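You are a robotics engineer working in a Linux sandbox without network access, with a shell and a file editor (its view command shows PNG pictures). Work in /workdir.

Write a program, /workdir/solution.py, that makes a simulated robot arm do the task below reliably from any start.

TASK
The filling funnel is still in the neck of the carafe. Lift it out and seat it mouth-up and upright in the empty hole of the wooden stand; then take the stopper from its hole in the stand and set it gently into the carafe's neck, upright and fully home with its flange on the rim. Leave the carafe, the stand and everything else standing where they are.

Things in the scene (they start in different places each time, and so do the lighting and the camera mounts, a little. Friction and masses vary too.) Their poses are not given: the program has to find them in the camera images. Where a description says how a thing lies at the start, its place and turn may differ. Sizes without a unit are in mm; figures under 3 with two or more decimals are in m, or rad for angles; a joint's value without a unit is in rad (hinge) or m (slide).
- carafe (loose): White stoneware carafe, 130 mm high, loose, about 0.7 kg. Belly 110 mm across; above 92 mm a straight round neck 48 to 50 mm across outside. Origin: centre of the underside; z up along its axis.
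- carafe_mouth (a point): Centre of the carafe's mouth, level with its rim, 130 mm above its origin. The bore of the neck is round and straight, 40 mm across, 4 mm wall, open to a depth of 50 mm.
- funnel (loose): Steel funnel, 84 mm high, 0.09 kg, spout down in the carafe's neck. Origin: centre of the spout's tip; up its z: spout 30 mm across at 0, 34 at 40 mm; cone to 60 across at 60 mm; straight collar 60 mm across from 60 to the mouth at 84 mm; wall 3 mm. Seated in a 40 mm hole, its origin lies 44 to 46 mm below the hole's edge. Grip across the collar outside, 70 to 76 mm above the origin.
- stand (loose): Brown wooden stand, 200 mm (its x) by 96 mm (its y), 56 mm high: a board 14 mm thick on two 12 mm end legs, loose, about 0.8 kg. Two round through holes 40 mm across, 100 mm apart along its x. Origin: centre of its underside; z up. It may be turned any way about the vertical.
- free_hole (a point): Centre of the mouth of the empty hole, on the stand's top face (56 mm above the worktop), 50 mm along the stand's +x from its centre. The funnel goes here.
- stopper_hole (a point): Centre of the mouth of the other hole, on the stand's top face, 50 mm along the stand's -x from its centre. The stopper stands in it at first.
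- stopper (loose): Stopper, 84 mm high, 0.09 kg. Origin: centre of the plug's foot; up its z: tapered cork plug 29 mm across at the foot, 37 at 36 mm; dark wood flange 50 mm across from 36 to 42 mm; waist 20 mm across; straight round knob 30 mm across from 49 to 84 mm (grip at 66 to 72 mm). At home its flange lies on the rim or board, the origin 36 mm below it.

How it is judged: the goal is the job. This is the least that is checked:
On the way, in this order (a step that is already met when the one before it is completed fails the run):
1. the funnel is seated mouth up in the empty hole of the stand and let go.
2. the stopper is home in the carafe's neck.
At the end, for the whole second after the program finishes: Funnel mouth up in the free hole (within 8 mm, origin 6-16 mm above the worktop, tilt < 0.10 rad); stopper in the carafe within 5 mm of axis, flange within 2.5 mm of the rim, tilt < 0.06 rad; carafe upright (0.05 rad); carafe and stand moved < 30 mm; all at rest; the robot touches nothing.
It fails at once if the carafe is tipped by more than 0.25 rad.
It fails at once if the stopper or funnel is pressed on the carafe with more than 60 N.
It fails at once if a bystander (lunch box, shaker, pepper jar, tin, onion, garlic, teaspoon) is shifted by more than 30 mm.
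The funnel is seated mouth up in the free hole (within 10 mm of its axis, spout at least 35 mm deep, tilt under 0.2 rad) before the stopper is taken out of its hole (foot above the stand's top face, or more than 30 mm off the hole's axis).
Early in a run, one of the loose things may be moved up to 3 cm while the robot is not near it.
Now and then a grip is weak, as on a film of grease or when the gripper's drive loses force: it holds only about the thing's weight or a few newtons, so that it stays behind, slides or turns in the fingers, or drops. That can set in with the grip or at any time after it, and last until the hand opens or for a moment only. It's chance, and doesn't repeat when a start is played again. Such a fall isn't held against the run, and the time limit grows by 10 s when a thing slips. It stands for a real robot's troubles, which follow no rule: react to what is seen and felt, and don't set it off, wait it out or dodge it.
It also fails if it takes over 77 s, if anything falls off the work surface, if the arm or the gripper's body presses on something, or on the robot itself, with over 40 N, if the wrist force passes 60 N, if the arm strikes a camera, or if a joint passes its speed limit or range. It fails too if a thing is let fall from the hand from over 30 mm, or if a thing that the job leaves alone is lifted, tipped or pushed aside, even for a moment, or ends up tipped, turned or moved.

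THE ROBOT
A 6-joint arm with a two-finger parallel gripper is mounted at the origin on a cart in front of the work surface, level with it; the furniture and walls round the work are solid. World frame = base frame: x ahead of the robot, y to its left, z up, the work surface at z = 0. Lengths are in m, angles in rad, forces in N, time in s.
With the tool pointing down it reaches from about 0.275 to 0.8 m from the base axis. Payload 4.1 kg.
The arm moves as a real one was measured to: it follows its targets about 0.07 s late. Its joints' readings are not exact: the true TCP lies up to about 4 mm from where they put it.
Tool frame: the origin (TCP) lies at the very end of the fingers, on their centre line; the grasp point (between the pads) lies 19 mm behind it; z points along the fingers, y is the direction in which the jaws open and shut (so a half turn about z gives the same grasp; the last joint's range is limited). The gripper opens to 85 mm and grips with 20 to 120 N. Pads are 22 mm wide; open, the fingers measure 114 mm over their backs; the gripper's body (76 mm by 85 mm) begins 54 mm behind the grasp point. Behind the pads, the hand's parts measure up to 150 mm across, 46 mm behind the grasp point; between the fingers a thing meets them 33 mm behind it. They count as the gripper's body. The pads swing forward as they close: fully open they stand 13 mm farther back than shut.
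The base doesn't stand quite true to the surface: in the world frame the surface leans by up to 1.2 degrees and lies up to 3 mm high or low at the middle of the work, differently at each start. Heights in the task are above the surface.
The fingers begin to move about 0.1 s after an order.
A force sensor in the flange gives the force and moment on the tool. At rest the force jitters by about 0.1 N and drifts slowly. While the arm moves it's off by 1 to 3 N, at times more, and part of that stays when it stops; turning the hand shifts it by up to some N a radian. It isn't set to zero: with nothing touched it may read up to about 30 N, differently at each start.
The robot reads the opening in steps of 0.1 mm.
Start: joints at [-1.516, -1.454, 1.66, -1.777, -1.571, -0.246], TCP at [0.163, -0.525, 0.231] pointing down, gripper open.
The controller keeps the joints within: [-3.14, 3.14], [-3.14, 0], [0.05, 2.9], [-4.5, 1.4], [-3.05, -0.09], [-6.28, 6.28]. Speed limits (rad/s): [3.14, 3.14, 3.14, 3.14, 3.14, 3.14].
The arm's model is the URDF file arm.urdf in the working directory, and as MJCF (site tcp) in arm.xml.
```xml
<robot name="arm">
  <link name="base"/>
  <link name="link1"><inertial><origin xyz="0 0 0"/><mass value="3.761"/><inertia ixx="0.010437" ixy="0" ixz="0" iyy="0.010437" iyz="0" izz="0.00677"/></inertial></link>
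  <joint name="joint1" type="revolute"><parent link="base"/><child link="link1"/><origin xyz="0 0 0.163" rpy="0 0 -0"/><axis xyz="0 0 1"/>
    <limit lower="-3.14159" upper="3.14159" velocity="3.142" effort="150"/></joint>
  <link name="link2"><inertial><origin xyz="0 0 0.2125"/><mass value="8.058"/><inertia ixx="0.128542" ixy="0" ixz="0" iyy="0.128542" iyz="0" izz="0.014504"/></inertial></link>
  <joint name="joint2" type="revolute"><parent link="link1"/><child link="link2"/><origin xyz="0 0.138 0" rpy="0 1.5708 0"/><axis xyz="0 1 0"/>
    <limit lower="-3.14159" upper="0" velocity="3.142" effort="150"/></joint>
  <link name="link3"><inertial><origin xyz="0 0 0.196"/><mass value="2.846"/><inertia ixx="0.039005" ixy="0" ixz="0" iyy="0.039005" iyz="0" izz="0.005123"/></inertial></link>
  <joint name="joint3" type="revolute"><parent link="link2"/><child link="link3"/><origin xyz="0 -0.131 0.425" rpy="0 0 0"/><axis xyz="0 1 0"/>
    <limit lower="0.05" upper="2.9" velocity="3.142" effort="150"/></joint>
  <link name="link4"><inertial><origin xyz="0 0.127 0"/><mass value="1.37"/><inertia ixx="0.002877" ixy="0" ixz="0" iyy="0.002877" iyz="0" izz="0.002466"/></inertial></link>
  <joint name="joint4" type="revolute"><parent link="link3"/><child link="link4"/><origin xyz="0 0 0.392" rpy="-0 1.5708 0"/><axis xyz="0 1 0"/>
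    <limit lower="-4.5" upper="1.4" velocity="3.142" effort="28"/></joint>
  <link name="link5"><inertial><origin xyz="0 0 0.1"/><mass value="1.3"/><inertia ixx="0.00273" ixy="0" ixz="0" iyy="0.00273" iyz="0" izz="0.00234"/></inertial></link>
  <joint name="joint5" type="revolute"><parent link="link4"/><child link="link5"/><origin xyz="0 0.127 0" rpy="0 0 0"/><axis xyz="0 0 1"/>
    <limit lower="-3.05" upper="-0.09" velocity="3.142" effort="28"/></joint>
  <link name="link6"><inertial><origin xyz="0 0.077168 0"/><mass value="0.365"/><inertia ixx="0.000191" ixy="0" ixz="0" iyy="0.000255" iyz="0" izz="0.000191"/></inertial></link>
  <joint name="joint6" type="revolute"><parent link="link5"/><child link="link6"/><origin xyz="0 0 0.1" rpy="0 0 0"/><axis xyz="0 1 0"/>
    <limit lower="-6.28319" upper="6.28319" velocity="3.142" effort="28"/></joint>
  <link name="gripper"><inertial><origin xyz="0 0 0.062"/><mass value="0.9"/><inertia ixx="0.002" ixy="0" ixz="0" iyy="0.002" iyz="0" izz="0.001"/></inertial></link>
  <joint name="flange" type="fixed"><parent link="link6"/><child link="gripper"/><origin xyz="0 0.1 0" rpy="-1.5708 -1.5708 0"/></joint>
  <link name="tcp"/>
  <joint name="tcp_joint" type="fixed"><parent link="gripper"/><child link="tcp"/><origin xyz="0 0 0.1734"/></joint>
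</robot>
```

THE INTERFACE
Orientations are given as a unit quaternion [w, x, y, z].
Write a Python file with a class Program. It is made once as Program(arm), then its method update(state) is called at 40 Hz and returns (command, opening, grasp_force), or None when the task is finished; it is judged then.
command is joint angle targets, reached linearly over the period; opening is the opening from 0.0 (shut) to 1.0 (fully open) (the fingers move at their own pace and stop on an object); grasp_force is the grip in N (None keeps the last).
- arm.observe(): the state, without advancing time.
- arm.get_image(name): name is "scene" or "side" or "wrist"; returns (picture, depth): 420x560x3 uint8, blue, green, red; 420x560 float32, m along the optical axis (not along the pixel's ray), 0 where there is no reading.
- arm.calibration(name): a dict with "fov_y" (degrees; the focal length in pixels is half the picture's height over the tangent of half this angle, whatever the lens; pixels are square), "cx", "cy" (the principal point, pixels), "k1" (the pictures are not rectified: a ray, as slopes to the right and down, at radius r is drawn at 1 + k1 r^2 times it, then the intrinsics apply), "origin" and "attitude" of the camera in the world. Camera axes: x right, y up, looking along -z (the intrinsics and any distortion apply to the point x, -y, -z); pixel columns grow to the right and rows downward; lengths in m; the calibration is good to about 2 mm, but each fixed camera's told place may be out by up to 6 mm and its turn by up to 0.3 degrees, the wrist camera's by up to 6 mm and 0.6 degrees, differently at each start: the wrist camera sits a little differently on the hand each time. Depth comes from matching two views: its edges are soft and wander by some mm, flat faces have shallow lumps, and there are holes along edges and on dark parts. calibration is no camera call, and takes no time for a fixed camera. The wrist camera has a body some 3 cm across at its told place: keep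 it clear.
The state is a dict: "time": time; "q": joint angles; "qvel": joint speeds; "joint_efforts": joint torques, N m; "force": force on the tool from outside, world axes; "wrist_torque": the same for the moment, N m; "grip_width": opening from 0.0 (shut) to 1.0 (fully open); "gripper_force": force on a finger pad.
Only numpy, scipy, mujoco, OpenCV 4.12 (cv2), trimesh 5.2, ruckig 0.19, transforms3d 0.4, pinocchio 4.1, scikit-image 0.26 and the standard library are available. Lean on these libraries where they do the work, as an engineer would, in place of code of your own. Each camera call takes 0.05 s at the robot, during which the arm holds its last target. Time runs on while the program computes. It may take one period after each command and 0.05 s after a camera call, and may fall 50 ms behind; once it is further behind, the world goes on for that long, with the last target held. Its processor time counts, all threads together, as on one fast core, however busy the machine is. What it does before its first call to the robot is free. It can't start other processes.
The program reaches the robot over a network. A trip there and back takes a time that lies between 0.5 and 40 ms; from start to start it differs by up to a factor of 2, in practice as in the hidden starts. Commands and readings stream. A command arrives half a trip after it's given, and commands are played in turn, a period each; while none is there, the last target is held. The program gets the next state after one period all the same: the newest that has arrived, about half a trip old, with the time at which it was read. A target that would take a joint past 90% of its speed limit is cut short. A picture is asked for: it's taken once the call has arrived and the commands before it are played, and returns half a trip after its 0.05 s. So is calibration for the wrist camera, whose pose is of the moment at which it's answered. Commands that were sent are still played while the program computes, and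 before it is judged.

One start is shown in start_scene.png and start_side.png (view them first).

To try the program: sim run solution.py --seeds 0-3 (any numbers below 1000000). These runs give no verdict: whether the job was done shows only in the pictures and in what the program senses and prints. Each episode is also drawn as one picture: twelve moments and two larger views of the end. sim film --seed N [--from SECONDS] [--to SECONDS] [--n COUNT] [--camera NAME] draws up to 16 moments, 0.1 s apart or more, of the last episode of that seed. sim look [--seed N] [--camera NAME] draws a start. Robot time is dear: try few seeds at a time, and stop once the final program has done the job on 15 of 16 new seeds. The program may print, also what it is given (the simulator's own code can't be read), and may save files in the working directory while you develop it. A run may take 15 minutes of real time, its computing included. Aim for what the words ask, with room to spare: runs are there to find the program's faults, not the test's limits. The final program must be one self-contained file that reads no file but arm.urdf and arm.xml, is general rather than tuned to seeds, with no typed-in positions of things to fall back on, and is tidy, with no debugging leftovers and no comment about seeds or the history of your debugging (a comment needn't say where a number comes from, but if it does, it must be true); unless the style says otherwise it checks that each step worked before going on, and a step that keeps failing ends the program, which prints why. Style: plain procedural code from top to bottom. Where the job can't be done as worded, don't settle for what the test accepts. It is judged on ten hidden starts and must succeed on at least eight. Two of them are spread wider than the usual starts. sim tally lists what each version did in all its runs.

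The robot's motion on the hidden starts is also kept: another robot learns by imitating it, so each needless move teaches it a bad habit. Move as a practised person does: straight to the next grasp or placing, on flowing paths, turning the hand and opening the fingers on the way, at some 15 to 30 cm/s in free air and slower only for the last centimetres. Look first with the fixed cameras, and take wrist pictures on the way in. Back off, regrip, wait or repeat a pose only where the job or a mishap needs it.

View /workdir/start_scene.png

View /workdir/start_side.png

```bash
cd /workdir; ls -la; cat arm.xml; sim --help; nproc; python -V
```

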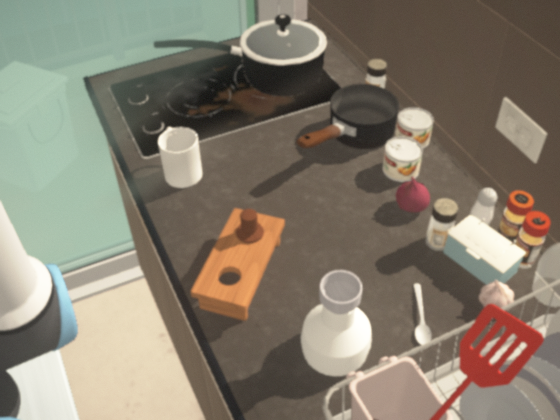

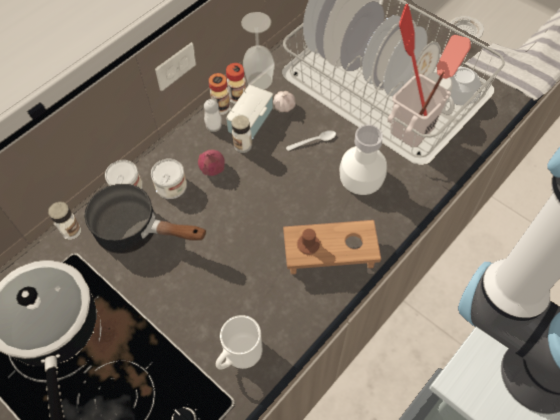

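```text
total 636
drwxr-xr-x  3 agent agent   4096 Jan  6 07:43 .
drwxr-xr-x 23 root  root    4096 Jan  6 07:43 ..
-rw-r--r--  1 agent agent   2853 Jan  1  1970 arm.urdf
-rw-r--r--  1 agent agent   1908 Jan  1  1970 arm.xml
drwxr-xr-x  2 agent agent   4096 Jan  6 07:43 pics
-rw-r--r--  1 agent agent 329391 Jan  1  1970 start_scene.png
-rw-r--r--  1 agent agent 298292 Jan  1  1970 start_side.png
<mujoco model="arm">
  <compiler angle="radian" eulerseq="XYZ"/>
  <worldbody>
    <body name="link1" pos="0 0 0.163" euler="0 0 -0">
      <joint name="joint1" axis="0 0 1" range="-3.14159 3.14159" armature="2.92"/>
      <inertial pos="0 0 0" mass="3.761" fullinertia="0.010437 0.010437 0.00677 0 0 0"/>
      <body name="link2" pos="0 0.138 0" euler="0 1.5708 0">
        <joint name="joint2" axis="0 1 0" range="-3.14159 0" armature="2.92"/>
        <inertial pos="0 0 0.2125" mass="8.058" fullinertia="0.128542 0.128542 0.014504 0 0 0"/>
        <body name="link3" pos="0 -0.131 0.425" euler="0 0 0">
          <joint name="joint3" axis="0 1 0" range="0.05 2.9" armature="2.59"/>
          <inertial pos="0 0 0.196" mass="2.846" fullinertia="0.039005 0.039005 0.005123 0 0 0"/>
          <body name="link4" pos="0 0 0.392" euler="-0 1.5708 0">
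            <joint name="joint4" axis="0 1 0" range="-4.5 1.4" armature="0.302"/>
            <inertial pos="0 0.127 0" mass="1.37" fullinertia="0.002877 0.002877 0.002466 0 0 0"/>
            <body name="link5" pos="0 0.127 0" euler="0 0 0">
              <joint name="joint5" axis="0 0 1" range="-3.05 -0.09" armature="0.297"/>
              <inertial pos="0 0 0.1" mass="1.3" fullinertia="0.00273 0.00273 0.00234 0 0 0"/>
              <body name="link6" pos="0 0 0.1" euler="0 0 0">
                <joint name="joint6" axis="0 1 0" range="-6.28319 6.28319" armature="0.292"/>
                <inertial pos="0 0.077168 0" mass="0.365" fullinertia="0.000191 0.000255 0.000191 0 0 0"/>
                <body name="gripper" pos="0 0.1 0" euler="-1.5708 -1.5708 0">
                  <inertial pos="0 0 0.062" mass="0.9" diaginertia="0.002 0.002 0.001"/>
                  <site name="tcp" pos="0 0 0.1734"/>
                </body>
              </body>
            </body>
          </body>
        </body>
      </body>
    </body>
  </worldbody>
</mujoco>usage: sim [-h] {run,look,film,tally} ...

positional arguments:
  {run,look,film,tally}

options:
  -h, --help            show this help message and exit
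4
Python 3.13.15
```

```bash
cd /workdir; for c in run look film tally; do sim $c --help; done; sim tally; ls pics; sim look --seed 1; ls pics
```

```text
usage: sim run [-h] [--seeds SEEDS] [--film] program

positional arguments:
  program

options:
  -h, --help     show this help message and exit
  --seeds SEEDS
  --film
usage: sim look [-h] [--seed SEED] [--camera CAMERA]

options:
  -h, --help       show this help message and exit
  --seed SEED
  --camera CAMERA
usage: sim film [-h] [--seed SEED] [--from START] [--to STOP] [--n N]
                [--camera CAMERA]

options:
  -h, --help       show this help message and exit
  --seed SEED
  --from START
  --to STOP
  --n N
  --camera CAMERA
usage: sim tally [-h] [program]

positional arguments:
  program

options:
  -h, --help  show this help message and exit
no runs yet
picture: /workdir/pics/look_1.png
look_1.png
```

```bash
cd /workdir; for s in 2 3 4 5 6 7 8 9; do sim look --seed $s; done; python -c "
import cv2;print(cv2.imread('pics/look_1.png').shape)"
```

View /workdir/pics/look_1.png

```text
picture: /workdir/pics/look_2.png
picture: /workdir/pics/look_3.png
picture: /workdir/pics/look_4.png
picture: /workdir/pics/look_5.png
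picture: /workdir/pics/look_6.png
picture: /workdir/pics/look_7.png
picture: /workdir/pics/look_8.png
picture: /workdir/pics/look_9.png
(420, 560, 3)
```

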